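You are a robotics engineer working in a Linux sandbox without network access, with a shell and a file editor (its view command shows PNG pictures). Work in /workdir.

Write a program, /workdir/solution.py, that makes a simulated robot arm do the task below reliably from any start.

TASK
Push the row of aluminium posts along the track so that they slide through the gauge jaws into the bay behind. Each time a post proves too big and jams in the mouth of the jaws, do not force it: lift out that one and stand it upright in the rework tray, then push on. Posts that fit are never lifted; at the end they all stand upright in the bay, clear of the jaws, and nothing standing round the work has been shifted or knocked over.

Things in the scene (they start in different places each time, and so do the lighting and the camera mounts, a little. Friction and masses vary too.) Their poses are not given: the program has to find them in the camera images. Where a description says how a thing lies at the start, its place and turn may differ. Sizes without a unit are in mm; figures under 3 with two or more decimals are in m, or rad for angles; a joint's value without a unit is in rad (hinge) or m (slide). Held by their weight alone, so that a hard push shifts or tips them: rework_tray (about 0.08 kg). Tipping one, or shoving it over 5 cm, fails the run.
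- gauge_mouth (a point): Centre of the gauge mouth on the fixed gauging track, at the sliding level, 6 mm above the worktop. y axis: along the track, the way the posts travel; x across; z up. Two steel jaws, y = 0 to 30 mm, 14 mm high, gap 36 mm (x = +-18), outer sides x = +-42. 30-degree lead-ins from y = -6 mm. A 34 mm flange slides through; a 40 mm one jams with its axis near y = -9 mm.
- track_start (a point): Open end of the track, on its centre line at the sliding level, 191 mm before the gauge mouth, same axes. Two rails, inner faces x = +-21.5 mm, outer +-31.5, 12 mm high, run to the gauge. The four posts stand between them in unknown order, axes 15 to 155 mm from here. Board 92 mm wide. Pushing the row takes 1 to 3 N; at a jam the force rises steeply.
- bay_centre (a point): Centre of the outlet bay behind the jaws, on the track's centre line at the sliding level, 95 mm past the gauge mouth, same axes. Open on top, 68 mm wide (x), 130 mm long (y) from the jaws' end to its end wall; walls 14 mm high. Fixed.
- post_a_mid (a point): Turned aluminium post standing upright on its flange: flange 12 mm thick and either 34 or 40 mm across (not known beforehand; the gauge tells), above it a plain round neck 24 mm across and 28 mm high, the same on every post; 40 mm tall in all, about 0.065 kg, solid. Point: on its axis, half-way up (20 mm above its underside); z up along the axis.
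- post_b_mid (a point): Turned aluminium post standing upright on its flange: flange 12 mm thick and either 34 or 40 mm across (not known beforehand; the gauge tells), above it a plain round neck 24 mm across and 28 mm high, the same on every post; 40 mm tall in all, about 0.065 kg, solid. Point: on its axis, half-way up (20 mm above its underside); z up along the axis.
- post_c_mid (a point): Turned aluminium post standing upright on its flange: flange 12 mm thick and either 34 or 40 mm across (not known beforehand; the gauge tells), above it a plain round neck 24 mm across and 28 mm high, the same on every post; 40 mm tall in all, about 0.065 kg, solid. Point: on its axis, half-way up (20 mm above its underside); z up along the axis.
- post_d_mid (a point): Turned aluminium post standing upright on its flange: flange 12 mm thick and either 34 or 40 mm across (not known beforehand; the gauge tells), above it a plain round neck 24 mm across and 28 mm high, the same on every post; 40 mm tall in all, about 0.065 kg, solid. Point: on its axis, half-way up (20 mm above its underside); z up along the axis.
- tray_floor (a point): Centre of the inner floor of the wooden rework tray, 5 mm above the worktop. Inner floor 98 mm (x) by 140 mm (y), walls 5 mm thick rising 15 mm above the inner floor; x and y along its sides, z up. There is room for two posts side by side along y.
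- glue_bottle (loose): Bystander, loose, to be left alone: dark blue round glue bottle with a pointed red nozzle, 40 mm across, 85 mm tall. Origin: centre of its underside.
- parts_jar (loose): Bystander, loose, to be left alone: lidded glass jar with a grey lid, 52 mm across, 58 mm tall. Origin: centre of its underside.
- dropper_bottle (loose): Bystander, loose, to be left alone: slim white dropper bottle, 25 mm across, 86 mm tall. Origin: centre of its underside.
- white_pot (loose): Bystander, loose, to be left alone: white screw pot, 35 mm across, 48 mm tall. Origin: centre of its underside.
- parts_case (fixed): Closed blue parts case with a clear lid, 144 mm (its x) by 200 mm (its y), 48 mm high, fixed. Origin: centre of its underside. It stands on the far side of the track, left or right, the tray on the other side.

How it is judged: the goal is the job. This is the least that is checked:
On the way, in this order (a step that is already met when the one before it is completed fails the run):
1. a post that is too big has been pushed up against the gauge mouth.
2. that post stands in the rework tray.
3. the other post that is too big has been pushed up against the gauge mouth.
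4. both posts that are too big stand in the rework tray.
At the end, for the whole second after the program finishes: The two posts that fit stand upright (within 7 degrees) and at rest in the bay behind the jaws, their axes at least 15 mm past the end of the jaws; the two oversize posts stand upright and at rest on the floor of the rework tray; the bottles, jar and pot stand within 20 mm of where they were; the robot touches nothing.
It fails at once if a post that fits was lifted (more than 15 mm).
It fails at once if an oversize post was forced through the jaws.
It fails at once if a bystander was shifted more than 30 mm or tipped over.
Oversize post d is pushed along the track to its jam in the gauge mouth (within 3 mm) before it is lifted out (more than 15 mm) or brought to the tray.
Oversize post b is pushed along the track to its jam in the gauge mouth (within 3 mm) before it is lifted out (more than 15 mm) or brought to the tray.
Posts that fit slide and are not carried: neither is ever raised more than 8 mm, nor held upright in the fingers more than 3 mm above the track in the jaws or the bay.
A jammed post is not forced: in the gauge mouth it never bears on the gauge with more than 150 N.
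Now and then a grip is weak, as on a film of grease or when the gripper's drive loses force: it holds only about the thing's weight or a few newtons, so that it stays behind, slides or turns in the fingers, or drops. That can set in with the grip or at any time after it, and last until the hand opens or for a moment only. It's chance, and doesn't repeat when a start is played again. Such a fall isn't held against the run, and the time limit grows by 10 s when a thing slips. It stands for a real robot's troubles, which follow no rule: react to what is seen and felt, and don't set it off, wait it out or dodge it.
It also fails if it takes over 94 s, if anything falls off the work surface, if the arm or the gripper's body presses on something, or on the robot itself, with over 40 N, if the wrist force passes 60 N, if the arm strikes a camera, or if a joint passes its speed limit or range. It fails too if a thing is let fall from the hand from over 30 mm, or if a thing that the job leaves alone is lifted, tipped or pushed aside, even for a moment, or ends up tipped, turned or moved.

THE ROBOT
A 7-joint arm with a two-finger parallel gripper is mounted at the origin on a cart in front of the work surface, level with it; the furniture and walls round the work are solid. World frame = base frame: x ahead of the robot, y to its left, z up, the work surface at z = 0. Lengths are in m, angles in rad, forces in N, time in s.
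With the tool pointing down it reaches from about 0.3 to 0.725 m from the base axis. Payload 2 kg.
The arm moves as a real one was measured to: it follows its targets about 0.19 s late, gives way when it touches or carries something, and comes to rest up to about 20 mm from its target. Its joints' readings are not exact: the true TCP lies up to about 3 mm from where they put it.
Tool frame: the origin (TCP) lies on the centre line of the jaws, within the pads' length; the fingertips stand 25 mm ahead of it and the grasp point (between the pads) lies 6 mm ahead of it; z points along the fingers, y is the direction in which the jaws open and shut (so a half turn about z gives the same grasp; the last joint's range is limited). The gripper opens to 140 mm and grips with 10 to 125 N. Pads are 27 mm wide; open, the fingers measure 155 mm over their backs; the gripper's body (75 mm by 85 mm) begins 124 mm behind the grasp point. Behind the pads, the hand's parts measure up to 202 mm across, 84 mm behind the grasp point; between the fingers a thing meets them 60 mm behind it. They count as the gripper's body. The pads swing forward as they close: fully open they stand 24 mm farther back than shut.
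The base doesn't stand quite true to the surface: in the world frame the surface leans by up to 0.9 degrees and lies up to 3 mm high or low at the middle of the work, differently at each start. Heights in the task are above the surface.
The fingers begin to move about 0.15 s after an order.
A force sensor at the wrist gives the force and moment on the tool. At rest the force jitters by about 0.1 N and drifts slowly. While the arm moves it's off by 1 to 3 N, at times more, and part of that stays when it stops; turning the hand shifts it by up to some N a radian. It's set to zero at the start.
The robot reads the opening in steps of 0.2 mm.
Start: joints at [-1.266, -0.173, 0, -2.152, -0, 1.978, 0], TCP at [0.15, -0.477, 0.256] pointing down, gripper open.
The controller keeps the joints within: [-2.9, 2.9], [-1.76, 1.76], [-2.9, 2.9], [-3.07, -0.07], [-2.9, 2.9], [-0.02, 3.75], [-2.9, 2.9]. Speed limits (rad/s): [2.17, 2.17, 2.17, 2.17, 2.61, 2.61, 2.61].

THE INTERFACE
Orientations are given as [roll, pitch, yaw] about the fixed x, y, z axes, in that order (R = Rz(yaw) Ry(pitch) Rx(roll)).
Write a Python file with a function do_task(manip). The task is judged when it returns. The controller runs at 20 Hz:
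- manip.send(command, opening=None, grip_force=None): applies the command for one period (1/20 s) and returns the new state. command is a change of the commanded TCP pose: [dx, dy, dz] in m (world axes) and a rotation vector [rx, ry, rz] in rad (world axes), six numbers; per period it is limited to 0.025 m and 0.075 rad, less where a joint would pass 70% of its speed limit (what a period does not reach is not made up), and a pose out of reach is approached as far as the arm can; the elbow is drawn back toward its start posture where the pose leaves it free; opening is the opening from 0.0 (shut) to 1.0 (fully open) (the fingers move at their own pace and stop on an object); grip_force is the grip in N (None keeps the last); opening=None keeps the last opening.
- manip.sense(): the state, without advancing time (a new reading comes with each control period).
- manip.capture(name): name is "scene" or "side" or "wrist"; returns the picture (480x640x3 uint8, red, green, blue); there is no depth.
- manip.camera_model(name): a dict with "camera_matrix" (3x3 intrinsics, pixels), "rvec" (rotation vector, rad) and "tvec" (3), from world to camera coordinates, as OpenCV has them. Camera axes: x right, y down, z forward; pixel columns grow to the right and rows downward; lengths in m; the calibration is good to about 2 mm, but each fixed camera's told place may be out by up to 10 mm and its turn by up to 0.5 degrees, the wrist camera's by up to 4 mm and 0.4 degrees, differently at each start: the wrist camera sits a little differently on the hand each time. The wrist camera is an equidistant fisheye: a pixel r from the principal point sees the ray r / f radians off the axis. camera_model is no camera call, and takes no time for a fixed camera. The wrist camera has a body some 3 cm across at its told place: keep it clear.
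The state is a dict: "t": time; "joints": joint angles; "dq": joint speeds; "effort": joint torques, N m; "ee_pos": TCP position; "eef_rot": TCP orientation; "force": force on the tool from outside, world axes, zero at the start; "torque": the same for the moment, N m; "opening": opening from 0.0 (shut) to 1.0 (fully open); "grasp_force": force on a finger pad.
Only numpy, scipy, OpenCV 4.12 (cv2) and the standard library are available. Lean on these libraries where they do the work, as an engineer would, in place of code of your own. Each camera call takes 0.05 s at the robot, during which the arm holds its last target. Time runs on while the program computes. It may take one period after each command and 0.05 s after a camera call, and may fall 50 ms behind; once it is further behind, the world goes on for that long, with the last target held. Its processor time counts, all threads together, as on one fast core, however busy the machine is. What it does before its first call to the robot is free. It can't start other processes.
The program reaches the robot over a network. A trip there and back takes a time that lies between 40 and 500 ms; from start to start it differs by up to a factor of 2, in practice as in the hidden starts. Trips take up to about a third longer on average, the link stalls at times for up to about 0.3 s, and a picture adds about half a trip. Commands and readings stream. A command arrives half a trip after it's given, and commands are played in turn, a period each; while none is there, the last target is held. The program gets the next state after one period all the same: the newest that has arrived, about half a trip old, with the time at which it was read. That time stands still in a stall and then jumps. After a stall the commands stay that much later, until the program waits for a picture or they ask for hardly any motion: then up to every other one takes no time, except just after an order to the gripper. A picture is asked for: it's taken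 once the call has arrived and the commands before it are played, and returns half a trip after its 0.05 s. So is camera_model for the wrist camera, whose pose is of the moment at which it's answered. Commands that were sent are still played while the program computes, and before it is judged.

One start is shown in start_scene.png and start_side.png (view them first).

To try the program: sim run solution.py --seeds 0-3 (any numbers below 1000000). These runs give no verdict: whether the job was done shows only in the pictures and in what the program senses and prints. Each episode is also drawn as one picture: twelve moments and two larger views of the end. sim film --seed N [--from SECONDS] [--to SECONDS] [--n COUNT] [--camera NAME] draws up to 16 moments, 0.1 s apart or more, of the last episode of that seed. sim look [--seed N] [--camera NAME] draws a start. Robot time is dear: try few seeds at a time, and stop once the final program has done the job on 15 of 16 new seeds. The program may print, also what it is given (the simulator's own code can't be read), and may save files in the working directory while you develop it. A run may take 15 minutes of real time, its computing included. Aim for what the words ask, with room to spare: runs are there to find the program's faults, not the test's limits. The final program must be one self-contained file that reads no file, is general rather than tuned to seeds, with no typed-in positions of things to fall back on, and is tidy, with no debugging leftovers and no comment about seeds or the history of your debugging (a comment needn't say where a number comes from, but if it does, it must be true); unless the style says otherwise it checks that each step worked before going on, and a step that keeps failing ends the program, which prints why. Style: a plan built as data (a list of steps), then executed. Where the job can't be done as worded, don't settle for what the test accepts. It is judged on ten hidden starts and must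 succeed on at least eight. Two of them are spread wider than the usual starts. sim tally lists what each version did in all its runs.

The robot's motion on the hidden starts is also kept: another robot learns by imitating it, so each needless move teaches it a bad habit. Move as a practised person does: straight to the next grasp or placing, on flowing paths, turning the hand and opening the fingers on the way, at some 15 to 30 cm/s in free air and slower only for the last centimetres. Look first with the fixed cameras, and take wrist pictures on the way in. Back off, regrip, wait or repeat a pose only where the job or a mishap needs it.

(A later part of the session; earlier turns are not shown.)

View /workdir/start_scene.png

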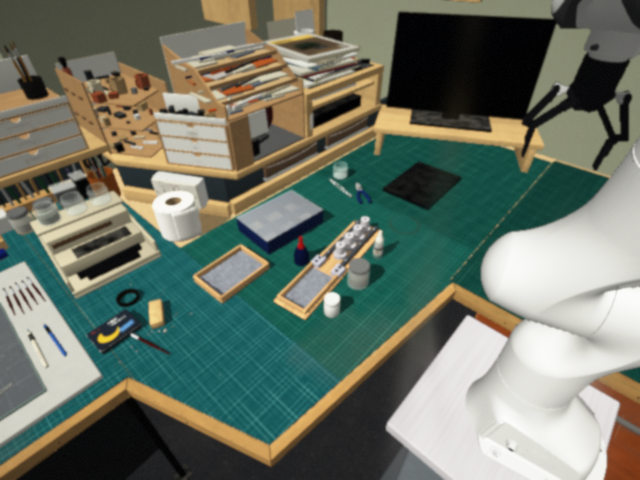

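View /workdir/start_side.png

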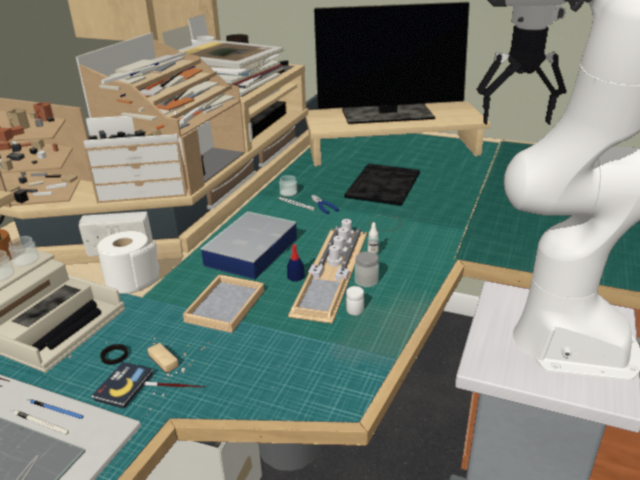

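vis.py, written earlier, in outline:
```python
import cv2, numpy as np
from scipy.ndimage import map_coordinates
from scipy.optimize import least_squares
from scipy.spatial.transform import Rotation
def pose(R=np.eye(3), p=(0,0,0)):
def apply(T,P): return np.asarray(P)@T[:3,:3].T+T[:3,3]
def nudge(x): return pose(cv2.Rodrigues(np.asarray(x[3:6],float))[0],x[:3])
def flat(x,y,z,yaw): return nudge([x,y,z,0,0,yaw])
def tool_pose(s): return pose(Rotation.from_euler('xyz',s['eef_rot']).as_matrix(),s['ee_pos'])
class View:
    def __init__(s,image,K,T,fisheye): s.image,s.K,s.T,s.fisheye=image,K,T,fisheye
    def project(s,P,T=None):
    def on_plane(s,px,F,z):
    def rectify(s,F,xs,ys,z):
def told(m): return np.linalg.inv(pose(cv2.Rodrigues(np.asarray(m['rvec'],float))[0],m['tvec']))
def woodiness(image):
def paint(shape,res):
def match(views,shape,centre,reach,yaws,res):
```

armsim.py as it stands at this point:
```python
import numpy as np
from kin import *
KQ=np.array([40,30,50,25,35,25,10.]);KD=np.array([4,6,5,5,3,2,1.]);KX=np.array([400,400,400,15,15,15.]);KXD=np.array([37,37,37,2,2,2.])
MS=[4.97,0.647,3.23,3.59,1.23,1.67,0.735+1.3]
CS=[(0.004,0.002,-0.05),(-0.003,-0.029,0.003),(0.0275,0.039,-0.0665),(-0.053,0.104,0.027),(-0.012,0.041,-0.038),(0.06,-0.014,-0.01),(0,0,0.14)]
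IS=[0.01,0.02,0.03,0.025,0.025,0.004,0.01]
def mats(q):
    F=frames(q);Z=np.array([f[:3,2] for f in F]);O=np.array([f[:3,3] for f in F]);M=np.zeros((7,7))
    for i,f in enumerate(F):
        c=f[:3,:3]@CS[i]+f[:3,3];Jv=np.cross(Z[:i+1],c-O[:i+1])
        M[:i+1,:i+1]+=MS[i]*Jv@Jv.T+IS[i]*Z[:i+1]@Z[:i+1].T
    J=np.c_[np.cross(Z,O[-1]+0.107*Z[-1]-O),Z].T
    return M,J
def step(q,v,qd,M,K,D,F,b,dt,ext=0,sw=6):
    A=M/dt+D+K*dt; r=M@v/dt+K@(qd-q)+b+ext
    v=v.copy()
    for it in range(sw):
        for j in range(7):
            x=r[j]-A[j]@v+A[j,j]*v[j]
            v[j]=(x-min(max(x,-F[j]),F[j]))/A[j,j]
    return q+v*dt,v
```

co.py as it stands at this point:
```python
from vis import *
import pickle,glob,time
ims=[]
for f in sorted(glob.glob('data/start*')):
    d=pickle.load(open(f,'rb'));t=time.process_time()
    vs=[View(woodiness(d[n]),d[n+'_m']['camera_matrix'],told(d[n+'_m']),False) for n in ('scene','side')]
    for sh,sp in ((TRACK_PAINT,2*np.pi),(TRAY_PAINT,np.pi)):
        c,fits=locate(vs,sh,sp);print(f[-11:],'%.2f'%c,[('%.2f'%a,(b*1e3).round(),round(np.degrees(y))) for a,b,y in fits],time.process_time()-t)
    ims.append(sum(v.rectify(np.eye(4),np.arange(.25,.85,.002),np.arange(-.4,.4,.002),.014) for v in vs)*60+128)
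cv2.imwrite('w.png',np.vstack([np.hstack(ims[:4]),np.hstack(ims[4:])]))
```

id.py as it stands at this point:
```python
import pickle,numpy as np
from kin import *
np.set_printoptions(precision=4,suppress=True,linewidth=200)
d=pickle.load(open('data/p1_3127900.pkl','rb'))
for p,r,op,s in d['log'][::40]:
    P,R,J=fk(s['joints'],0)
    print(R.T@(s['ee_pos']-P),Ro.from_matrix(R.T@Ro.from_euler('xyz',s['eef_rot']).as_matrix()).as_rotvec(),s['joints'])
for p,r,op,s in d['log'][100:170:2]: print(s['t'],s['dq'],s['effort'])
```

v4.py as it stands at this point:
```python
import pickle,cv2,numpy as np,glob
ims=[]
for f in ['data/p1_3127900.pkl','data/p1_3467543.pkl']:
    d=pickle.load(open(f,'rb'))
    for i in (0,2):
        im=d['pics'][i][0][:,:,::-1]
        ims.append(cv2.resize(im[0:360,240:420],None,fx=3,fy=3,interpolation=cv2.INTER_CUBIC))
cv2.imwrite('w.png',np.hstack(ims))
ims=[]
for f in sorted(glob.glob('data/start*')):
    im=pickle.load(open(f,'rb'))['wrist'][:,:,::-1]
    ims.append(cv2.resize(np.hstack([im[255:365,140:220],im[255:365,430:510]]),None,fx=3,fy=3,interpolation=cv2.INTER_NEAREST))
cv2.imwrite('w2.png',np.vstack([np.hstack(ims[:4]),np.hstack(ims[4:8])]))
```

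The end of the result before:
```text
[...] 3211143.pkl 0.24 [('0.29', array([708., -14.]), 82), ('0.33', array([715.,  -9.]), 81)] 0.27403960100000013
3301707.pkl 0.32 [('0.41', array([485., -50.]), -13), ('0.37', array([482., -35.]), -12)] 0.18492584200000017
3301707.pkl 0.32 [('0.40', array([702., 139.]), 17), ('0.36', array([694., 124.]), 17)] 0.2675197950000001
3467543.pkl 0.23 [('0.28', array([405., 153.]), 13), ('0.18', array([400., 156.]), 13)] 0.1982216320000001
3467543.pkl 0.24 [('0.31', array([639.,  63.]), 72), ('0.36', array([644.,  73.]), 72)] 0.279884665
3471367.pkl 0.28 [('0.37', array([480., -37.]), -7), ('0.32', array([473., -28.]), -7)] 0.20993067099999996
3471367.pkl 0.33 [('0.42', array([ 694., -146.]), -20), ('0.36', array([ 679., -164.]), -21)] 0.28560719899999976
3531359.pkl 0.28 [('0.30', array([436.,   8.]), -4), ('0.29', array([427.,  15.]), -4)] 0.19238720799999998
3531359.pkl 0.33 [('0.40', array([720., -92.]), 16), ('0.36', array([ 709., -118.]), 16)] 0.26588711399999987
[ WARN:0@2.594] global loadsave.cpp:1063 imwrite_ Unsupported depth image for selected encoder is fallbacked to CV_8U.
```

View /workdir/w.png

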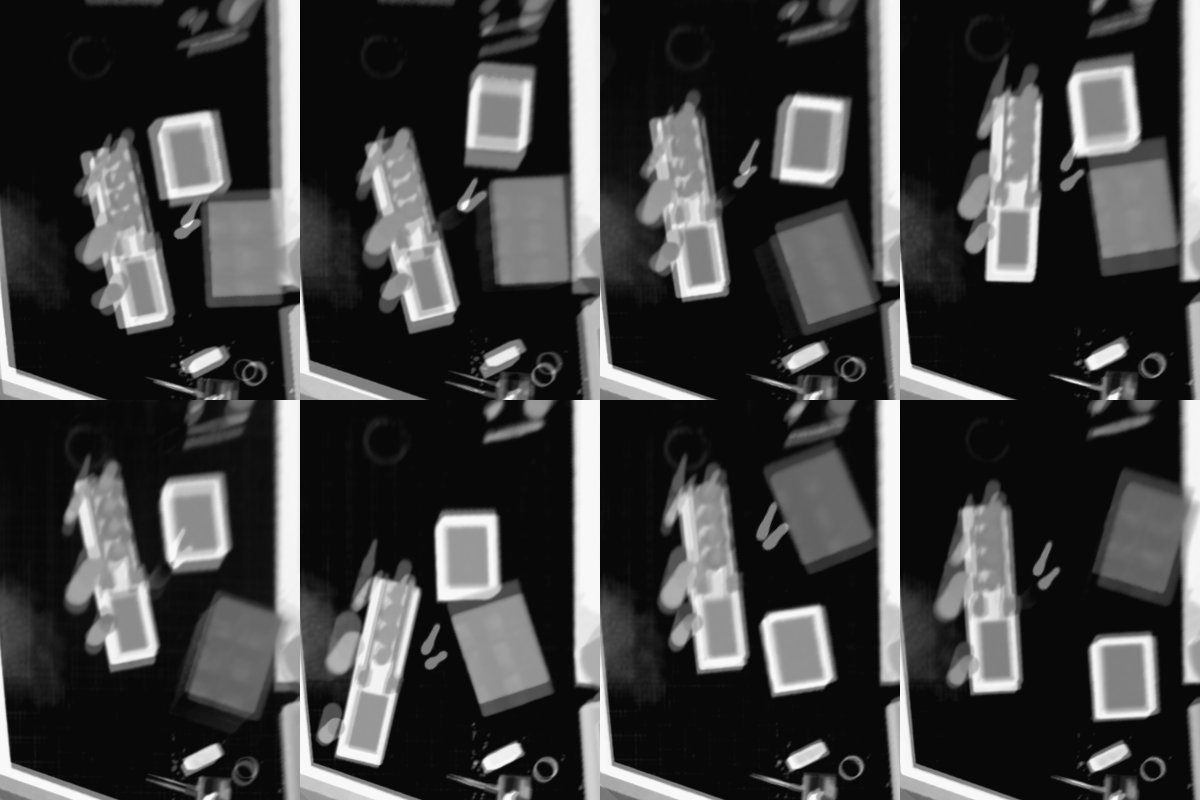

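```bash
cd /workdir; python - <<'E'
s=open('vis.py').read()
s=s[:s.index('WOOD,GREY')]+'''
WOOD,GREY,MAT=(1,0),(0,0),(0,0.6)
TRACK_PAINT=[(58,-209,183,MAT),(47,-197,171,WOOD),(32,32,158,GREY),(42,0,30,GREY),(34,-195,0,GREY),(20,-22,30,WOOD)]
TRAY_PAINT=[(68,-89,89,MAT),(57,-78,78,WOOD),(46,-67,67,GREY)]
def materials(image):
    f=cv2.GaussianBlur(image.astype('f'),(0,0),0.6);total=f.sum(-1)+30
    wood=np.clip(((f[...,0]-f[...,2])/total-0.06)/0.08,0,1)
    mat=np.clip(((f[...,1]-f[...,0])/total-0.04)/0.10,0,1)
    return np.dstack([wood,mat*MAT[1]])
def paint(shape,res):
    w,y0,y1,_=shape[0]
    xs=np.arange(-w+.5,w)/1e3;ys=np.arange(y0+.5,y1)/1e3
    X,Y=np.meshgrid(xs*1e3,ys*1e3);T=np.zeros(X.shape+(2,),'f')
    for w,a,b,c in shape: T[(abs(X)<w)&(Y>a)&(Y<b)]=c
    k=round(res*1e3);T=cv2.blur(T,(k,k))
    return T[k//2::k,k//2::k].copy(),np.array([xs[k//2],ys[k//2]])
def match(view,shape,centre,reach,yaws,res):
    T,o=paint(shape,res);best=(-np.inf,)
    xs=o[0]-reach+res*np.arange(T.shape[1]+round(2*reach/res));ys=o[1]-reach+res*np.arange(T.shape[0]+round(2*reach/res))
    for yaw in yaws:
        F=flat(*centre,0,yaw);im=view.rectify(F,xs,ys,0.012)
        _,c,_,at=cv2.minMaxLoc(cv2.matchTemplate(im,T,cv2.TM_CCOEFF_NORMED))
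        if c>best[0]: best=(c,apply(F,[at[0]*res-reach,at[1]*res-reach,0])[:2],yaw)
    return best
def locate(view,shape,yaws):
    c,p,yaw=match(view,shape,(0.55,0),0.3,yaws,0.005)
    return match(view,shape,p,0.012,yaw+np.radians(np.arange(-5,5.1,1)),0.002)
'''
open('vis.py','w').write(s)
E
cat > co.py <<'E'
from vis import *
import pickle,glob,time
ims=[]
for f in sorted(glob.glob('data/start*')):
    d=pickle.load(open(f,'rb'));t=time.process_time()
    vs=[View(materials(d[n]),d[n+'_m']['camera_matrix'],told(d[n+'_m']),False) for n in ('scene','side')]
    for sh,sp in ((TRACK_PAINT,np.arange(-90,90,5)),(TRACK_PAINT,np.arange(90,270,5)),(TRAY_PAINT,np.arange(-90,90,9))):
        fits=[locate(v,sh,np.radians(sp)) for v in vs];print(f[-11:],[('%.2f'%a,(b*1e3).round(),round(np.degrees(y))) for a,b,y in fits],time.process_time()-t)
E
python co.py
```

```text
3102124.pkl [('0.60', array([502.,  78.]), -13), ('0.57', array([518.,  86.]), -13)] 0.3604814060000001
3102124.pkl [('0.43', array([505.,  92.]), 167), ('0.41', array([521.,  96.]), 168)] 0.712271579
3102124.pkl [('0.71', array([621., -92.]), -9), ('0.67', array([639., -90.]), -10)] 0.860329184
3127900.pkl [('0.62', array([479.,  64.]), -15), ('0.57', array([475.,  85.]), -15)] 0.30187550100000005
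3127900.pkl [('0.45', array([482.,  75.]), 165), ('0.41', array([479.,  95.]), 166)] 0.5987595190000001
3127900.pkl [('0.69', array([ 653., -188.]), 4), ('0.72', array([ 646., -155.]), 5)] 0.7497053149999999
3157464.pkl [('0.66', array([428.,  16.]), -9), ('0.59', array([440.,  21.]), -8)] 0.3235129689999998
3157464.pkl [('0.49', array([424.,  -7.]), 171), ('0.42', array([443.,  29.]), 172)] 0.633531858
3157464.pkl [('0.77', array([ 666., -123.]), 6), ('0.70', array([ 681., -127.]), 8)] 0.7847566739999996
3211143.pkl [('0.69', array([478., -12.]), 2), ('0.68', array([482., -21.]), 3)] 0.3251050099999997
3211143.pkl [('0.55', array([480.,  -1.]), 183), ('0.55', array([483., -13.]), 183)] 0.6359794299999999
3211143.pkl [('0.68', array([ 658., -179.]), -8), ('0.62', array([ 661., -197.]), -7)] 0.7919030889999998
3301707.pkl [('0.59', array([488., -55.]), -12), ('0.55', array([485., -41.]), -12)] 0.3184015949999992
3301707.pkl [('0.46', array([489., -47.]), 168), ('0.42', array([482., -56.]), 168)] 0.6183855359999999
3301707.pkl [('0.72', array([ 643., -169.]), -5), ('0.67', array([ 635., -152.]), -6)] 0.7675933199999996
3467543.pkl [('0.77', array([406., 151.]), 13), ('0.77', array([401., 152.]), 13)] 0.3272508319999998
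3467543.pkl [('0.62', array([411., 133.]), 193), ('0.65', array([403., 152.]), 193)] 0.6560461750000002
3467543.pkl [('0.68', array([586., -88.]), 0), ('0.70', array([582., -98.]), -1)] 0.8129554460000001
3471367.pkl [('0.63', array([481., -41.]), -7), ('0.61', array([475., -34.]), -6)] 0.35178386100000036
3471367.pkl [('0.48', array([484., -32.]), 174), ('0.45', array([477., -26.]), 174)] 0.6739939580000005
3471367.pkl [('0.80', array([649.,  98.]), -9), ('0.76', array([642.,  99.]), -10)] 0.8355402129999998
3531359.pkl [('0.70', array([437.,   5.]), -4), ('0.63', array([428.,   6.]), -4)] 0.3437602050000006
3531359.pkl [('0.54', array([435., -18.]), 176), ('0.49', array([431.,  15.]), 177)] 0.6860080780000004
3531359.pkl [('0.77', array([702., 153.]), -3), ('0.76', array([693., 152.]), -3)] 0.8455487509999999
```

```bash
cd /workdir; cat >> vis.py <<'E'
def pad_outline():
    w,yi,zt,yo=13.0,70.0,0.5,76.6
    edges=[((-w,yi+1.5,zt),(-w,yi+5,zt),4),((3-w,yi,zt),(w-3,yi,zt),12),((w,yi,zt-4),(w,yi,zt-40),12),((-w,yo,zt-3),(-w,yo,zt-28),12)]
    rows=[(np.linspace(a,b,n)*[1,s,1],np.tile(np.subtract(b,a)*[1,s,1]/100,(n,1)),np.tile([0,s*yi,zt-15],(n,1))) for s in (-1,1) for a,b,n in edges]
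    return [np.vstack(c)/1e3 for c in zip(*rows)]
def camera_mount(image,K,M):
    P,D,I=pad_outline();v=View(image,K,M,True);x=np.zeros(6);g=image[...,1].astype('f')
    for reach in (14,5,3):
        uv=v.project(P);t=v.project(P+D)-uv;n=np.c_[t[:,1],-t[:,0]];n/=np.linalg.norm(n,axis=1)[:,None]
        n*=np.sign(((uv-v.project(I))*n).sum(1))[:,None]
        o=np.arange(-reach,reach+.01,.25);S=uv[:,None]+o[:,None]*n[:,None]
        pr=map_coordinates(g,[S[...,1],S[...,0]],order=1)
        lo=pr.min(1,keepdims=True);hi=np.median(pr[:,-6:],1,keepdims=True)
        f=np.clip((pr-lo)/np.maximum(hi-lo,1)*2-.5,0,1)
        e=uv+n*(reach+.125-f.sum(1)*.25)[:,None]
        r=least_squares(lambda x:np.r_[((v.project(P,M@nudge(x))-e)*n).sum(1)/.4,x[:3]/.002,x[3:]/.003],x,loss='soft_l1',x_scale=1e-3)
        x=r.x;v.T=M@nudge(x)
    return v.T
E
cat > r.py <<'E'
from vis import *
import pickle
ims=[]
for f,F in (('data/p1_3127900.pkl',flat(.477,.074,.006,np.radians(-15))),('data/p1_3467543.pkl',flat(.403,.151,.006,np.radians(13)))):
    d=pickle.load(open(f,'rb'));s0=pickle.load(open(f.replace('p1','start'),'rb'))['s']
    K=d['wrist_m']['camera_matrix'];M=camera_mount(d['wrist'],K,np.linalg.inv(tool_pose(s0))@told(d['wrist_m']))
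    for i in (0,2,6):
        im,m,s,_,_=d['pics'][i];v=View(im,K,tool_pose(s)@M,True)
        o=v.rectify(F,np.arange(-.06,.06,.0004),np.arange(.2,-.24,-.0004),.012)[:,:,::-1].copy()
        o[::25,::25]=(0,0,255);o[500,::3]=255;o[::3,150]=255
        ims.append(o)
cv2.imwrite('w.png',np.hstack(ims))
E
python r.py
```

View /workdir/w.png

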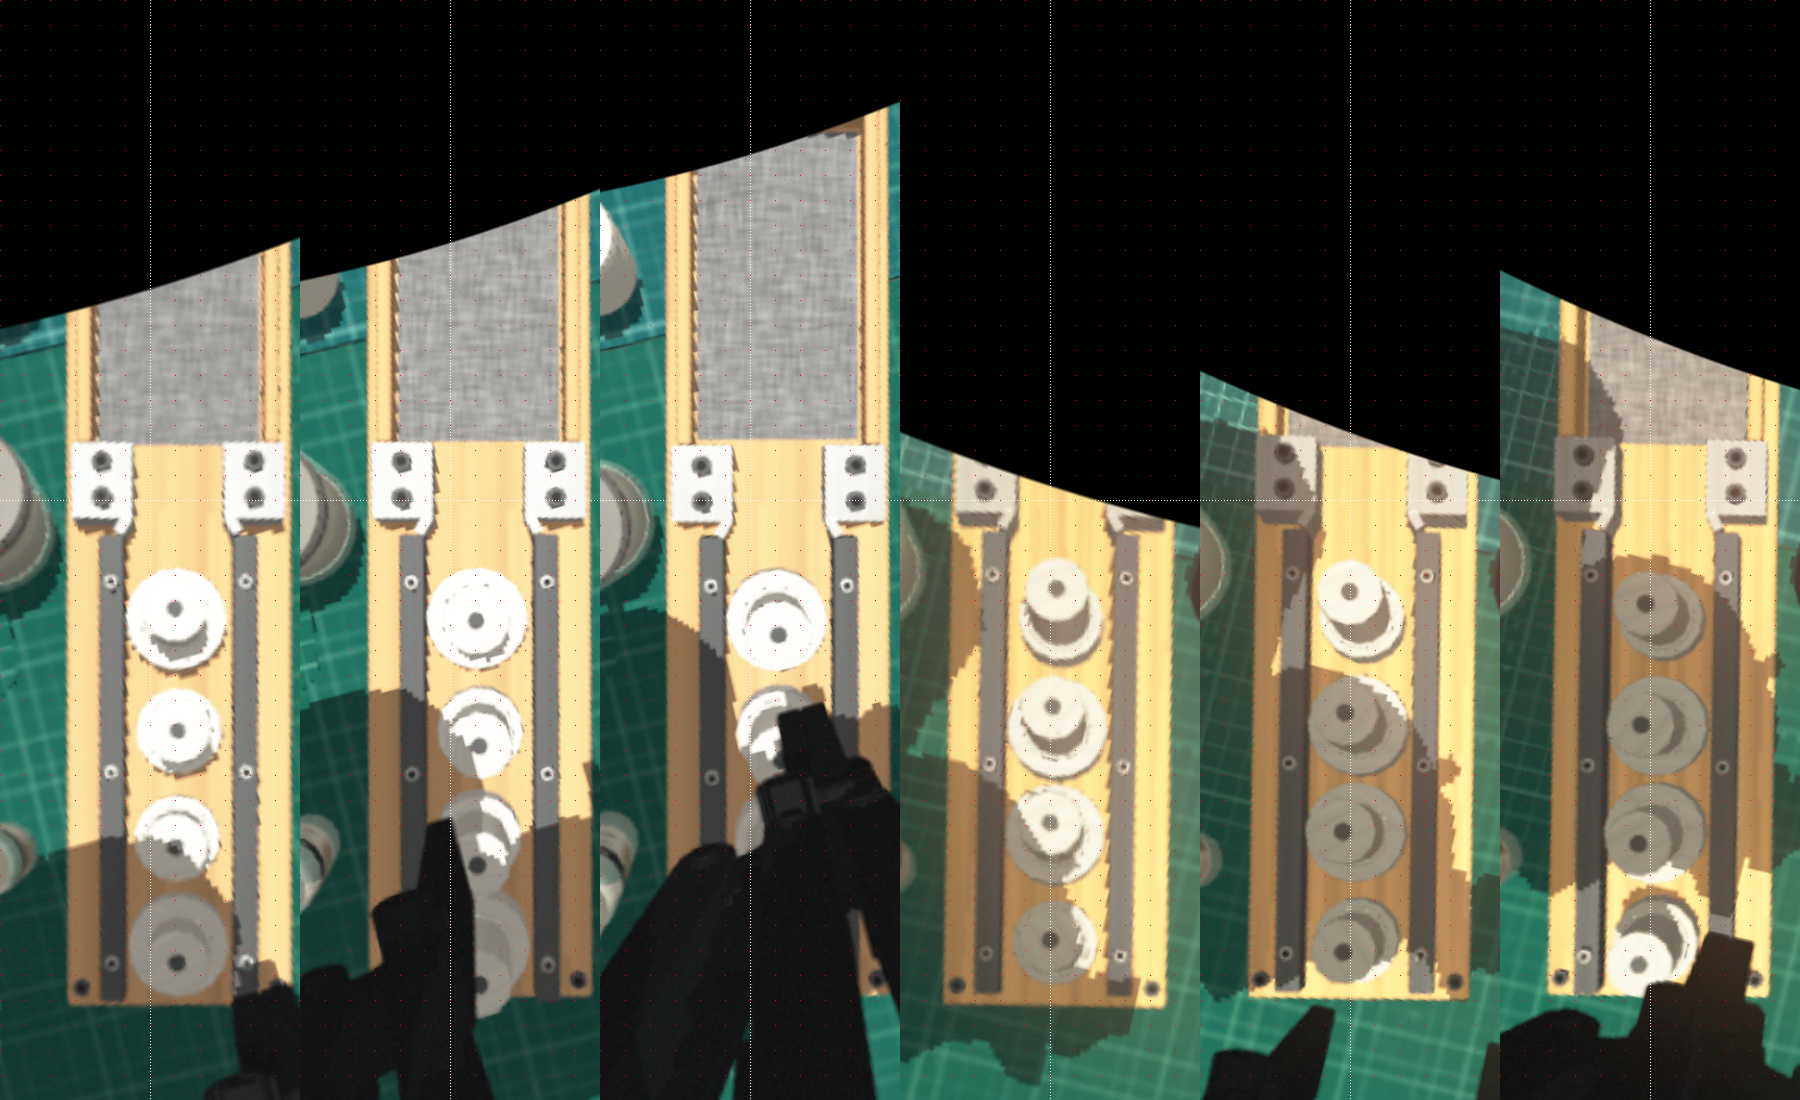

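```bash
cd /workdir; cat >> vis.py <<'E'
RES=0.0004
def rings(half,*bands):
    r=np.hypot(*np.meshgrid(*[np.arange(-half,half+1)*RES*1e3]*2));T=np.zeros(r.shape,'f')
    for radius,value in bands: T+=(value-T)*np.clip((radius-r)/0.8+0.5,0,1).astype('f')
    return T
MARK={'jaw':rings(12,(99,1),(3.1,.2),(1.6,0)),'rail':rings(9,(99,.3),(2.8,1),(1.3,0)),'board':rings(10,(99,1),(2.9,.2),(1.4,0))}
def spot(view,F,p,T,reach):
    n=T.shape[0]//2+round(reach/RES);o=np.arange(-n,n+1)*RES
    im=np.log(view.rectify(F,p[0]+o,p[1]+o,p[2])[...,0]+10.0).astype('f')
    c=cv2.matchTemplate(im,T,cv2.TM_CCOEFF_NORMED);_,s,_,(i,j)=cv2.minMaxLoc(c)
    if not(0<i<len(c)-1 and 0<j<len(c)-1): return 0,p
    sub=lambda a,b,d:0.5*(a-d)/(a-2*b+d-1e-9)
    return s,p+RES*np.array([i+sub(*c[j,i-1:i+2])-len(c)//2,j+sub(*c[j-1:j+2,i])-len(c)//2,0])
E
cat > ba.py <<'E'
from vis import *
import pickle
np.set_printoptions(precision=2,suppress=True,linewidth=200)
kinds=['jaw']*2+['rail']*3+['board']
g0=np.array([30,8,22,15,-26,-101,-176,12.3,39,-188,0.3])
def pts(g):
    a=[(g[0],g[1],g[3]),(g[0],g[2],g[3])]+[(26.5,y,g[7]) for y in g[4:7]]+[tuple(g[8:11])]
    return np.vstack([np.array(a)*[s,1,1] for s in(-1,1)])/1e3
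obs=[];Fs=[]
for k,(f,F) in enumerate((('data/p1_3127900.pkl',flat(.4885,.064,.008,np.radians(-15))),('data/p1_3467543.pkl',flat(.4155,.150,.007,np.radians(12))))):
    d=pickle.load(open(f,'rb'));s0=pickle.load(open(f.replace('p1','start'),'rb'))['s']
    K=d['wrist_m']['camera_matrix'];M=camera_mount(d['wrist'],K,np.linalg.inv(tool_pose(s0))@told(d['wrist_m']))
    for i in (0,1,2,3,4,6):
        im,m,s,_,_=d['pics'][i];v=View(im,K,tool_pose(s)@M,True)
        if i==0:
            c,p,yaw=match(View(materials(im),K,v.T,True),TRACK_PAINT,F[:2,3],.03,np.arctan2(F[1,0],F[0,0])+np.radians(np.arange(-3,3.1,1)),.002);print(c,p,np.degrees(yaw),F[:2,3])
            Fs.append(F)
        for j,(p,kd) in enumerate(zip(pts(g0),kinds*2)):
            sc,q=spot(v,F,p,MARK[kd],.006)
            print('%.2f'%sc,((q-p)*1e3)[:2].round(1),end=' ')
            if sc>.75: obs.append((k,v,j,v.project(apply(F,q)),i))
        print()
def fun(z):
    P=pts(z[:11]);return np.concatenate([v.project(apply(Fs[k]@nudge(z[11+6*k:17+6*k]/1e3),P[j]),v.T@nudge(z[23+(k*7+i)*6:][:6]/1e3))-uv for k,v,j,uv,i in obs]+[z[23:].reshape(-1,6)[:,:3].ravel()*.5,z[23:].reshape(-1,6)[:,3:].ravel()*.2,[(z[1]+z[2]-30),z[7]-12.3]])
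r=least_squares(fun,np.r_[g0,np.zeros(12+84)],loss='soft_l1',f_scale=.3);print(r.x[:11],r.x[11:23],r.fun[:2*len(obs)].std(),np.median(abs(r.fun[:2*len(obs)])));print(r.x[23:].reshape(-1,6))
E
python ba.py
```

```text
0.6011333465576172 [0.49 0.06] -14.999999999999998 [0.49 0.06]
0.81 [-2.4 -1.7] 0.86 [-2.7 -1.3] 0.83 [-2.9  0. ] 0.80 [-2.7 -0.9] 0.84 [-2.4 -2. ] 0.94 [-3.4 -2.7] 0.88 [-2.3 -1.5] 0.83 [-2.2 -1.4] 0.84 [-2.2 -0. ] 0.87 [-1.9 -1. ] 0.45 [-2.  -1.4] 0.40 [-1.  -4.4] 
0.35 [-0.9  0.3] 0.00 [0. 0.] 0.87 [-1.8  1.9] 0.87 [-1.4  0.6] 0.86 [-1.2 -0.6] 0.95 [-2.  -1.5] 0.78 [-0.8 -0.3] 0.33 [-4.3  1.2] 0.86 [-0.9  2. ] 0.88 [-0.7  0.7] 0.88 [-0.4 -0.4] 0.81 [ 0.8 -1. ] 
0.83 [-2.3 -1.4] 0.83 [-2.4 -1.2] 0.91 [-2.7 -0.1] 0.89 [-2.4 -1.3] 0.32 [-5.8  3.2] 0.30 [-4.   0.5] 0.86 [-1.8 -1.2] 0.82 [-1.8 -1.1] 0.88 [-1.8  0.1] 0.92 [-1.6 -1.1] 0.79 [-1.3 -2.1] 0.93 [-0.4 -2.4] 
0.83 [-2.  -1.5] 0.84 [-2.5 -1.3] 0.88 [-2.7 -0.1] 0.88 [-2.4 -1.3] 0.00 [0. 0.] 0.00 [0. 0.] 0.84 [-1.9 -1.2] 0.85 [-2.1 -0.8] 0.83 [-1.8  0.1] 0.89 [-1.6 -1.1] 0.79 [-1.4 -2. ] 0.94 [-0.4 -2.3] 
0.00 [0. 0.] 0.34 [-3.9 -1.2] 0.26 [3.4 5.6] 0.00 [0. 0.] 0.00 [0. 0.] 0.00 [0. 0.] 0.73 [-3.3  3.4] 0.34 [-0.8  0.1] 0.61 [-4.7  5. ] 0.60 [-4.6  3.4] 0.59 [-3.8  1.9] 0.93 [-2.   1.2] 
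0.85 [-2.4 -2.1] 0.87 [-2.7 -2. ] 0.88 [-2.9 -1.2] 0.85 [-2.5 -2.5] 0.37 [4.8 4.5] 0.00 [0. 0.] 0.90 [-2.1 -1.7] 0.89 [-2.1 -1.6] 0.89 [-1.8 -1.1] 0.00 [0. 0.] 0.39 [-3.8 -5. ] 0.59 [-1.4 -3.4] 
0.39064374566078186 [0.41 0.15] 12.0 [0.42 0.15]
0.00 [0. 0.] 0.33 [-0.2 -5.7] 0.31 [-5.8 -4. ] 0.31 [-5.7 -4.4] 0.31 [ 2.1 -5.2] 0.55 [ 1.5 -3. ] 0.00 [0. 0.] 0.00 [0. 0.] 0.26 [ 0.3 -1.2] 0.25 [0.2 0.2] 0.25 [ 0.2 -5.4] 0.00 [0. 0.] 
0.00 [0. 0.] 0.00 [0. 0.] 0.00 [0. 0.] 0.00 [0. 0.] 0.00 [0. 0.] 0.00 [0. 0.] 0.00 [0. 0.] 0.00 [0. 0.] 0.00 [0. 0.] 0.00 [0. 0.] 0.00 [0. 0.] 0.96 [-5.2 -2.4] 
0.00 [0. 0.] 0.00 [0. 0.] 0.41 [-4.9 -2.7] 0.33 [ 5.5 -4.1] 0.32 [-5.2 -4.8] 0.54 [ 0.2 -2.6] 0.00 [0. 0.] 0.33 [-4.9 -2. ] 0.00 [0. 0.] 0.31 [1.1 4.7] 0.00 [0. 0.] 0.00 [0. 0.] 
0.00 [0. 0.] 0.00 [0. 0.] 0.41 [-5.5 -3.4] 0.33 [ 5.2 -3.4] 0.30 [-5.1  0.9] 0.58 [0.2 2.5] 0.00 [0. 0.] 0.33 [-5.6  2.4] 0.00 [0. 0.] 0.00 [0. 0.] 0.28 [2.5 4.8] 0.00 [0. 0.] 
0.00 [0. 0.] 0.00 [0. 0.] 0.00 [0. 0.] 0.27 [-0.4 -0.7] 0.27 [-4.3 -4.9] 0.00 [0. 0.] 0.00 [0. 0.] 0.00 [0. 0.] 0.00 [0. 0.] 0.00 [0. 0.] 0.00 [0. 0.] 0.92 [-4.7  0.2] 
0.00 [0. 0.] 0.00 [0. 0.] 0.36 [4.7 1.2] 0.32 [ 4.5 -3. ] 0.33 [2.8 5.4] 0.50 [ 1.1 -5.2] 0.00 [0. 0.] 0.00 [0. 0.] 0.29 [-5.7 -4.1] 0.29 [1.9 0.9] 0.00 [0. 0.] 0.67 [4.3 4.2] 
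[  30.01    7.96   22.04   11.79  -24.61  -99.6  -174.61   12.3    40.01 -187.61   -1.05] [-2.08 -1.37  5.19  5.54  3.87  2.58 -6.83 -1.79  3.08  6.01 10.85  4.8 ] 0.11014927020661107 0.06433018325267881
[[ 0.27 -0.38  0.12  0.72  0.75 -0.24]
 [-0.86  0.02 -0.03  0.05 -1.18  0.12]
 [ 0.04 -0.04 -0.03  0.07  0.15 -0.37]
 [ 0.1  -0.   -0.04  0.13  0.14 -0.04]
 [-0.13  2.06 -0.05 -1.63 -0.31 -0.75]
 [ 0.    0.    0.    0.    0.    0.  ]
 [ 0.28 -0.23  0.04  0.44  0.45  0.18]
 [ 0.    0.   -0.    0.    0.   -0.  ]
 [ 0.02 -0.74 -0.16  1.25  0.05 -0.01]
 [ 0.    0.    0.   -0.   -0.   -0.  ]
 [-0.   -0.    0.    0.    0.   -0.  ]
 [-0.02  0.72  0.17 -1.22  0.14 -0.56]
 [ 0.    0.    0.    0.    0.    0.  ]
 [ 0.    0.    0.    0.    0.    0.  ]]
```

```bash
cd /workdir; cat > arm.py <<'E'
from vis import *
from collections import deque
DT=0.05
LINKS=[(0,.333,0),(0,0,-1),(0,.316,1),(.0825,0,1),(-.0825,.384,-1),(0,0,1),(.088,0,1)]
FLANGE,TCP=0.107,0.3259
JOINT_K=np.diag([40,30,50,25,35,25,10.]);JOINT_D=np.diag([5,6.5,5.5,5.6,3.6,2.3,1.5])
HAND_K=np.diag([400,400,400,14,14,14.]);HAND_D=np.diag([37,37,37,2,2,2.])
FRICTION=np.array([.9,1.05,.9,.75,.7,.7,.28]);SAG=np.array([-.15,.8,-.15,-.65,-.25,-.25,0])
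ELBOW_PULL=np.array([0,0,.037,0,.037,0,0])
LAG=0.1;GAIN=0.12;PLAY=0.004;ACC=0.6
def jacobians(q):
    T=np.eye(4);axes=[];origins=[]
    for (a,d,sa),c,s in zip(LINKS,np.cos(q),np.sin(q)):
        ca=1-abs(sa)
        T=T@[[c,-s,0,a],[s*ca,c*ca,-sa,-sa*d],[s*sa,c*sa,ca,ca*d],[0,0,0,1]]
        axes.append(T[:3,2]);origins.append(T[:3,3])
    Z,O=np.array(axes),np.array(origins)
    return [np.c_[np.cross(Z,O[-1]+L*Z[-1]-O),Z].T for L in (FLANGE,TCP)]
def difference(A,B):
    return np.r_[A[:3,3]-B[:3,3],Rotation.from_matrix(A[:3,:3]@B[:3,:3].T).as_rotvec()]
def shifted(T,d): return pose(Rotation.from_rotvec(d[3:]).as_matrix()@T[:3,:3],T[:3,3]+d[:3])
def timed_path(start,legs):
    """legs: (point, speed, corner radius)"""
    pts=[np.asarray(start,float)]+[np.asarray(l[0],float) for l in legs];P=[pts[0][None]];V=[[legs[0][1]]]
    def add(a,b,c,v0,v1):
        n=int((np.linalg.norm(b-a)+np.linalg.norm(c-b))/5e-4)+2;u=np.linspace(0,1,n)[1:,None]
        P.append((1-u)**2*a+2*u*(1-u)*b+u**2*c);V.append(np.where(u[:,0]<=.5,v0,v1))
    for i,(_,v,r) in enumerate(legs,1):
        a,b=P[-1][-1],pts[i]
        if i==len(legs): add(a,(a+b)/2,b,v,v);break
        c=pts[i+1];la,lc=np.linalg.norm(a-b)+1e-9,np.linalg.norm(c-b)+1e-9
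        e=b+(a-b)*min(r/la,1);x=b+(c-b)*min(r/lc,1 if i==len(legs)-1 else .5)
        add(a,(a+e)/2,e,v,v);add(e,b,x,v,legs[i][1])
    P,V=np.vstack(P),np.concatenate(V)
    keep=np.r_[True,np.linalg.norm(np.diff(P,axis=0),axis=1)>1e-6];P,V=P[keep],V[keep]
    if len(P)<3: return pts[-1][None]
    d=np.diff(P,axis=0);ds=np.linalg.norm(d,axis=1);d/=ds[:,None]
    bend=np.linalg.norm(np.diff(d,axis=0),axis=1)/ds[1:]
    V[1:-1]=np.minimum(V[1:-1],np.sqrt(ACC/(bend+1e-9)));V[[0,-1]]=0
    s=np.r_[0,np.cumsum(ds)]*2*ACC
    w=np.minimum(np.minimum.accumulate(V**2-s)+s,np.minimum.accumulate((V**2+s)[::-1])[::-1]-s);V=np.sqrt(np.maximum(w,0))
    t=np.r_[0,np.cumsum(2*ds/(V[1:]+V[:-1]))];ts=np.linspace(0,t[-1],int(t[-1]/DT)+2)[1:]
    return np.stack([np.interp(ts,t,c) for c in P.T],1)
class Arm:
    def __init__(s,manip,delay):
        s.manip=manip;s.state=manip.sense();s.goal=tool_pose(s.state);s.sent=s.goal.copy();s.expected=s.goal.copy()
        s.trail=deque([s.goal]*(delay+3),maxlen=delay+3);s.slip=np.zeros(7);s.trim=np.zeros(6)
    def step(s,goal,opening=None,grip=None,free=None):
        s.goal=goal;q=s.state['joints'];Jf,J=jacobians(q);Ji=np.linalg.pinv(J)
        twist=difference(goal,s.expected)*DT/(DT+LAG);s.expected=shifted(s.expected,twist)
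        past=np.array([difference(T,tool_pose(s.state)) for T in list(s.trail)[:4]])
        err=np.clip(0,past.min(0),past.max(0))
        if free is not None: err[:3]-=free*(free@err[:3])
        fix=GAIN*np.clip(err,-LIM,LIM)
        s.trim=np.clip(s.trim+fix,-2*LIM,2*LIM)
        dq=Ji@twist;drift=-(np.eye(7)-Ji@J)@(ELBOW_PULL*q)
        s.slip=np.clip(s.slip+(dq+drift+Ji@fix*KS)/PLAY,-1,1)
        torque=(JOINT_D+Jf.T@HAND_D@Jf)@(dq+drift)/DT+FRICTION*s.slip*FF-SAG
        lead=J@np.linalg.solve(JOINT_K+Jf.T@HAND_K@Jf,torque)
        target=shifted(s.expected,lead+s.trim)
        d=difference(target,s.sent);d*=min(1,0.024/(np.linalg.norm(d[:3])+1e-9),0.07/(np.linalg.norm(d[3:])+1e-9))
        s.sent=shifted(s.sent,d);s.trail.append(s.expected)
        s.state=s.manip.send(d,opening=opening,grip_force=grip)
LIM=np.array([.005]*3+[.015]*3);KS=1;FF=1
E
cat > tune.py <<'E'
import arm as A,sys
from arm import *
from armsim import *
np.set_printoptions(precision=1,suppress=True,linewidth=200)
L=.3259
class Fake:
    def __init__(s,seed,dl):
        r=np.random.default_rng(seed);s.F=FRICTION*r.uniform(.75,1.25,7);s.b=SAG*r.uniform(.5,1.5)
        s.q=np.array([-1.266,-0.173,0,-2.152,0,1.978,0]);s.qc=s.q.copy();s.v=np.zeros(7);s.p,s.R,_=fk(s.q,L);s.buf=[s.q.copy()]*dl;s.tr=[]
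    def sense(s):
        p,R,_=fk(s.q,L);return dict(joints=s.q.copy(),ee_pos=p,eef_rot=Ro.from_matrix(R).as_euler('xyz'))
    def send(s,d,**k):
        s.p=s.p+d[:3];s.R=Ro.from_rotvec(d[3:]).as_matrix()@s.R;q0=s.qc
        for it in range(3):
            P,R,J=fk(s.qc,L);Ji=np.linalg.pinv(J)
            s.qc=s.qc+Ji@np.r_[s.p-P,Ro.from_matrix(s.R@R.T).as_rotvec()]-(it==0)*(np.eye(7)-Ji@J)@(ELBOW_PULL*s.qc)
        s.buf.append(s.qc);a=s.buf.pop(0);b=s.buf[0];M,J=mats(s.q)
        for u in (.25,.5,.75,1):
            s.q,s.v=step(s.q,s.v,a+(b-a)*u,M+.075*np.eye(7),np.diag(KQ)+J.T*KX@J,np.diag(KD+.6)+J.T*KXD@J,s.F,s.b,.0125,sw=4)
        return s.sense()
def run(seed,dl,delay,verbose=False):
    m=Fake(seed,dl);a=Arm(m,delay);r=np.random.default_rng(seed);yaw=r.uniform(-.3,.3);F=flat(r.uniform(.4,.52),r.uniform(-.05,.15),0,yaw)
    R=Ro.from_euler('xyz',[np.pi,0,yaw-np.pi/2]).as_matrix();out=[]
    def mv(legs,hold=6):
        P=timed_path(a.goal[:3,3],[(apply(F,np.array(p)/1e3),v,c) for p,v,c in legs]);R0=a.goal[:3,:3];rv=Ro.from_matrix(R@R0.T).as_rotvec();tr=[]
        for i,p in enumerate(list(P)+[P[-1]]*hold):
            u=min(1,(i+1)/len(P));u=u*u*(3-2*u)
            a.step(pose(Ro.from_rotvec(rv*u).as_matrix()@R0,p));tr.append(apply(np.linalg.inv(F),a.state['ee_pos'])*1e3)
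        tr=np.array(tr);out.append(tr[-1]-legs[-1][0])
        if verbose: print(tr[::2].T)
        return tr
    mv([((0,-195,170),.3,0)])
    tr=mv([((0,-218,70),.25,.03),((0,-218,30),.1,.008),((0,-60,30),.07,0)],0);k=tr[:,1]>-208;k[:15]=0;out[-1]=np.array([abs(tr[k,0]).max(),tr[k,2].min()-30,tr[k,2].max()-30])
    mv([((0,-64,78),.2,.02),((0,-9,78),.2,.02),((0,-9,44),.08,0)])
    mv([((0,-9,110),.2,.03),((190,-170,110),.28,.04),((190,-170,44),.1,0)])
    return np.concatenate(out)
if __name__=='__main__':
  for kw in [dict(),dict(GAIN=0),dict(GAIN=.2),dict(KS=0),dict(KS=3),dict(FF=.7),dict(FF=0),dict(PLAY=.002),dict(PLAY=.01),dict(LAG=.15)]:
    old={k:getattr(A,k) for k in kw}
    for k in kw:setattr(A,k,kw[k])
    o=np.array([run(s,3,2) for s in range(8)]);print(kw,np.sqrt((o**2).mean(0)),abs(o).max(0))
    for k in kw:setattr(A,k,old[k])
  run(0,3,2,True)
E
OMP_NUM_THREADS=1 python tune.py
```

```text
{} [2.6 1.8 1.2 3.2 2.6 3.7 1.7 3.1 6.5 3.8 1.7 6.1] [4.1 2.9 2.  4.2 3.4 4.4 2.6 4.5 7.2 4.7 2.4 6.5]
{'GAIN': 0} [2.5 2.2 1.2 2.1 3.9 1.  1.6 1.  2.7 1.1 1.  3.4] [3.9 3.5 2.  3.  5.3 1.3 3.2 1.8 4.1 1.5 1.5 4.5]
{'GAIN': 0.2} [2.7 1.6 1.2 5.7 2.4 4.1 1.9 4.2 8.4 5.2 2.4 3.6] [4.6 2.5 1.9 7.1 3.1 4.9 2.8 5.9 9.  5.9 3.6 4.1]
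{'KS': 0} [2.5 1.7 1.2 3.7 2.8 3.8 1.6 3.2 6.8 3.1 1.7 7.4] [4.1 2.8 1.9 4.5 3.7 4.6 2.4 4.6 7.4 4.3 2.5 8.1]
{'KS': 3} [2.4 1.8 1.2 2.1 2.5 3.4 1.7 2.9 6.2 3.5 1.9 5.7] [3.6 2.9 2.  2.8 2.7 4.1 2.6 4.  6.9 4.2 3.3 6. ]
{'FF': 0.7} [1.  2.4 0.8 2.8 2.5 2.5 2.3 2.  4.3 3.  1.6 5.6] [1.8 3.  1.3 3.6 3.2 3.5 3.1 2.8 5.2 3.9 2.5 5.9]
{'FF': 0} [5.  4.2 0.8 3.7 3.4 1.9 8.3 1.9 1.8 2.1 2.2 3.8] [ 6.4  5.1  1.5  4.4  4.2  4.5 12.2  3.   2.6  3.4  2.8  4.4]
{'PLAY': 0.002} [2.4 1.6 1.2 2.8 2.3 3.3 2.  2.7 6.3 3.7 1.8 5.9] [4.  2.7 1.9 3.7 2.9 4.  2.7 3.9 6.8 4.6 3.4 6.1]
{'PLAY': 0.01} [2.8 2.4 1.3 3.7 3.  4.4 0.9 2.9 7.  3.6 1.4 6.7] [4.6 3.9 2.  4.5 4.  5.2 1.7 4.1 7.7 4.7 2.  7.2]
{'LAG': 0.15} [0.9 0.4 0.9 2.6 1.9 3.5 1.3 2.6 4.2 3.2 1.5 4.5] [1.7 0.7 1.3 3.3 2.3 4.4 2.5 3.8 4.8 4.5 2.3 4.9]
[[-317.2 -317.2 -316.9 -313.8 -305.3 -291.  -271.8 -249.1 -225.  -201.  -177.5 -154.8 -132.7 -110.   -87.3  -63.8  -40.7  -21.8   -9.3   -1.4    2.2    2.2]
 [-410.2 -410.  -409.6 -406.7 -400.9 -391.6 -378.9 -363.2 -346.1 -328.9 -312.2 -295.7 -279.3 -263.9 -248.3 -232.7 -218.3 -206.4 -199.1 -194.6 -192.8 -193.8]
 [ 255.7  255.4  255.2  253.6  251.1  247.5  242.7  237.   230.9  224.6  218.2  212.4  207.3  200.8  192.5  185.3  180.   175.8  172.2  169.5  168.1  168. ]]
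[[   1.7    0.7    0.    -1.2   -2.6   -3.6   -4.3   -4.9   -4.9   -4.5   -3.6   -2.1   -0.4    1.1    2.1    2.9    2.7    2.1    1.5    0.8    0.1   -0.4   -0.6   -0.8   -0.7   -0.6   -0.5   -0.3
    -0.2   -0.1   -0.    -0.    -0.1   -0.1   -0.1]
 [-194.9 -196.9 -198.6 -200.  -201.7 -204.6 -208.6 -212.4 -215.2 -216.8 -217.7 -218.1 -217.9 -215.6 -210.4 -203.6 -196.6 -189.6 -182.4 -175.3 -168.2 -161.1 -154.2 -147.2 -140.3 -133.4 -126.6 -119.7
  -112.8 -106.   -99.1  -92.3  -85.4  -78.6  -71.8]
 [ 168.1  168.4  168.   164.3  155.5  140.5  120.1   98.    78.7   64.    53.3   44.6   36.9   31.    28.    27.2   28.8   31.1   33.1   34.1   34.2   33.6   32.5   31.4   30.3   29.6   29.2   29.1
    29.2   29.4   29.7   29.9   30.1   30.2   30.2]]
[[ -0.1  -0.1   0.3   0.1  -1.   -0.2   1.7   3.    3.3   1.9  -0.1  -1.   -1.7  -2.   -2.3  -2.6]
 [-68.5 -63.  -60.7 -61.3 -63.3 -65.4 -64.1 -56.7 -42.5 -25.6 -12.9  -6.3  -4.9  -6.1  -8.4 -10.6]
 [ 30.2  30.3  31.3  35.2  44.2  57.5  70.2  78.4  81.2  79.9  75.5  68.3  59.   49.5  41.9  37.9]]
[[  -2.4   -1.8   -0.3    0.3    0.8    2.8    6.4   11.5   19.    30.7   47.1   67.3   89.1  111.3  133.2  153.7  170.9  183.5  190.7  192.8  193.8  193.7  191.3  188.4  186.3  185.3]
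 [ -12.1  -12.3  -12.   -11.7  -11.9  -12.4  -13.5  -16.2  -21.7  -30.6  -44.   -60.7  -79.3  -98.3 -116.9 -134.4 -149.1 -159.9 -166.4 -169.  -170.3 -170.5 -169.6 -168.5 -167.8 -167.6]
 [  37.1   37.4   39.9   46.6   58.9   76.4   94.6  108.7  116.8  119.8  119.3  116.9  113.6  110.2  107.6  105.7  103.5   99.6   93.4   85.6   77.    67.8   57.5   47.9   41.1   38.6]]
```

```bash
cd /workdir; python - <<'E'
s=open('arm.py').read()
s=s.replace("def jacobians(q):","""MASSES=[(0,0,0,0),(0,0,0,0),(3.2,.03,.04,-.07),(3.6,-.05,.1,.03),(1.2,-.01,.04,-.04),(1.7,.06,-.01,-.01),(2.0,0,0,.14)]
def jacobians(q):""")
s=s.replace("axes=[];origins=[]","axes=[];origins=[];inertia=0.1*np.eye(7)")
s=s.replace("for (a,d,sa),c,s in zip(LINKS,np.cos(q),np.sin(q)):","for i,((a,d,sa),(m,*com),c,s) in enumerate(zip(LINKS,MASSES,np.cos(q),np.sin(q)),1):")
s=s.replace("origins.append(T[:3,3])\n","origins.append(T[:3,3])\n        lever=np.cross(axes,apply(T,com)-origins);inertia[:i,:i]+=m*lever@lever.T\n")
s=s.replace("for L in (FLANGE,TCP)]","for L in (FLANGE,TCP)]+[inertia]")
s=s.replace("Jf,J=jac","Jf,J,M=jac").replace("s.trim=np.zeros(6)","s.trim=np.zeros(6);s.twist=np.zeros(6)")
s=s.replace("twist=difference(goal,s.expected)*DT/(DT+LAG);s.expected=shifted(s.expected,twist)","""ahead=shifted(s.expected,s.twist);accel=B*difference(goal,ahead)-C*s.twist
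        s.expected=ahead;twist=s.twist+accel*H;s.twist=s.twist+accel""")
s=s.replace("-SAG\n","-SAG+M@Ji@accel/DT**2\n").replace("KS=1;","KS=1;B=.25;C=.75;H=.5;")
open('arm.py','w').write(s)
s=open('tune.py').read()
s=s.replace("dict(LAG=.15)","dict(H=0),dict(H=1),dict(B=.16,C=.64)")
open('tune.py','w').write(s)
E
OMP_NUM_THREADS=1 python tune.py
```

```text
{} [1.  0.5 1.  1.6 1.1 1.4 0.7 0.6 1.4 0.7 0.9 1.4] [2.  1.  1.8 2.4 1.8 1.8 1.5 0.9 2.4 1.2 1.6 2.1]
{'GAIN': 0} [1.1 0.5 1.1 1.8 1.1 1.4 1.1 0.9 1.8 1.1 0.6 1.6] [2.2 0.9 2.  2.5 2.1 2.2 2.  1.6 2.7 2.  0.9 2.4]
{'GAIN': 0.2} [1.  0.5 1.  1.9 1.4 1.6 0.7 0.7 1.3 1.3 0.7 0.9] [1.8 0.9 1.8 2.4 2.  1.9 1.7 1.1 2.4 2.7 1.2 1.4]
{'KS': 0} [1.  0.5 1.  1.7 1.1 1.3 0.7 0.7 1.4 0.5 1.  1.4] [2.  1.  1.8 2.7 1.8 1.7 1.4 1.  2.3 0.9 1.7 2.2]
{'KS': 3} [1.  0.5 1.  1.3 1.1 1.3 0.8 0.5 1.4 0.8 0.6 1.3] [2.1 1.  1.8 1.7 1.8 1.8 1.6 0.8 2.4 1.8 1.  2.1]
{'FF': 0.7} [2.9 0.7 1.5 1.7 1.6 2.1 1.4 0.8 3.5 0.8 0.8 0.6] [4.5 1.2 2.1 2.3 2.4 2.9 2.  1.5 4.8 1.4 1.7 1.3]
{'FF': 0} [8.  2.8 2.  3.  4.1 3.2 7.7 1.7 8.6 2.  1.7 1.4] [ 9.9  3.9  2.7  4.   5.3  4.5 11.5  2.8 10.6  3.3  2.6  1.9]
{'PLAY': 0.002} [1.1 0.7 1.1 1.3 0.8 1.3 0.9 0.5 1.5 0.8 0.9 1.2] [2.1 1.2 1.8 1.9 1.5 1.8 1.8 1.  2.5 1.5 1.7 2. ]
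{'PLAY': 0.01} [1.  0.7 0.9 2.2 2.3 2.  0.9 0.7 1.4 1.  1.2 1.3] [1.8 1.5 1.7 3.7 3.1 2.4 1.9 0.9 2.3 1.8 2.3 2.2]
{'H': 0} [1.  0.8 0.8 1.7 1.6 1.4 0.7 0.9 0.8 1.2 1.1 2.5] [1.9 1.4 1.5 1.9 2.1 1.9 1.5 1.6 1.2 2.3 1.7 3.2]
{'H': 1} [1.8 1.3 1.3 1.5 0.8 2.  0.7 0.7 2.2 0.7 0.9 0.4] [3.2 1.7 2.1 2.5 1.5 2.6 1.4 1.3 3.2 1.4 1.8 0.7]
{'B': 0.16, 'C': 0.64} [2.7 2.1 1.5 1.6 0.9 2.4 0.6 0.6 3.1 0.8 1.  1. ] [4.1 2.8 2.4 2.4 1.7 2.9 1.6 1.  4.1 1.3 1.9 1.3]
[[-317.2 -317.2 -317.  -314.1 -306.6 -294.2 -277.4 -257.1 -235.1 -212.4 -189.4 -166.4 -144.1 -121.5  -98.8  -76.1  -53.6  -33.5  -18.8   -9.2   -3.5   -1. ]
 [-410.2 -410.  -409.8 -407.1 -401.8 -393.4 -382.1 -368.  -352.6 -336.5 -320.4 -304.2 -287.6 -271.6 -256.1 -240.6 -226.3 -214.2 -205.5 -200.1 -196.6 -195.3]
 [ 255.7  255.4  255.3  254.1  252.   249.   244.9  239.7  233.9  227.7  221.4  215.2  209.9  204.5  196.8  188.7  182.9  178.7  175.3  172.5  170.6  169.7]]
[[  -0.5   -0.     0.4    0.6   -0.2   -1.1   -1.8   -2.3   -2.5   -2.3   -1.7   -1.    -0.4    0.1    0.4    1.     0.9    0.6    0.4    0.3    0.3    0.2    0.2    0.1    0.1    0.1    0.1    0.1
     0.2    0.2    0.2    0.2    0.2    0.2    0.2]
 [-195.1 -195.1 -195.6 -196.8 -198.7 -201.8 -205.8 -209.8 -212.8 -214.8 -216.2 -217.  -217.  -214.9 -210.3 -204.5 -198.2 -191.5 -184.7 -177.7 -170.7 -163.8 -156.8 -149.9 -143.  -136.1 -129.2 -122.3
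  -115.4 -108.6 -101.7  -94.8  -88.   -81.1  -74.3]
 [ 169.5  169.4  168.7  164.6  155.2  140.8  122.3  103.4   86.9   73.4   61.8   51.2   41.8   35.1   31.5   29.2   28.8   29.3   30.    30.7   31.1   31.2   31.    30.7   30.4   30.1   29.9   29.8
    29.7   29.8   29.8   29.9   30.    30.    30.1]]
[[  0.2   0.2   0.7   1.4   0.5   0.1   0.8   1.7   2.3   1.8  -0.1  -1.   -1.1  -1.   -1.   -0.8]
 [-71.  -65.6 -63.  -62.8 -63.5 -63.9 -61.7 -55.1 -43.9 -30.5 -19.5 -12.5  -9.   -8.2  -8.3  -8.6]
 [ 30.1  30.1  31.3  35.5  44.   55.1  65.3  72.5  76.2  76.6  74.   69.6  62.9  55.1  48.7  45.1]]
[[  -0.5   -0.1    0.2    1.1    0.8    1.4    3.7    7.8   14.4   25.4   40.9   59.6   79.9  100.7  121.6  141.6  158.7  172.   181.1  186.1  188.5  189.8  190.5  190.4  189.6  189. ]
 [  -8.9   -9.    -9.    -9.4  -10.3  -11.5  -13.   -15.6  -20.6  -28.3  -40.   -55.   -71.8  -89.6 -107.6 -124.8 -139.7 -151.3 -159.3 -164.1 -166.9 -168.5 -169.4 -169.7 -169.7 -169.7]
 [  43.5   43.    43.3   47.4   57.1   71.6   86.2   97.7  105.7  109.9  111.6  112.1  111.7  110.9  110.1  109.3  107.8  104.1   98.2   90.8   82.4   73.4   64.1   54.7   47.7   44.1]]
```

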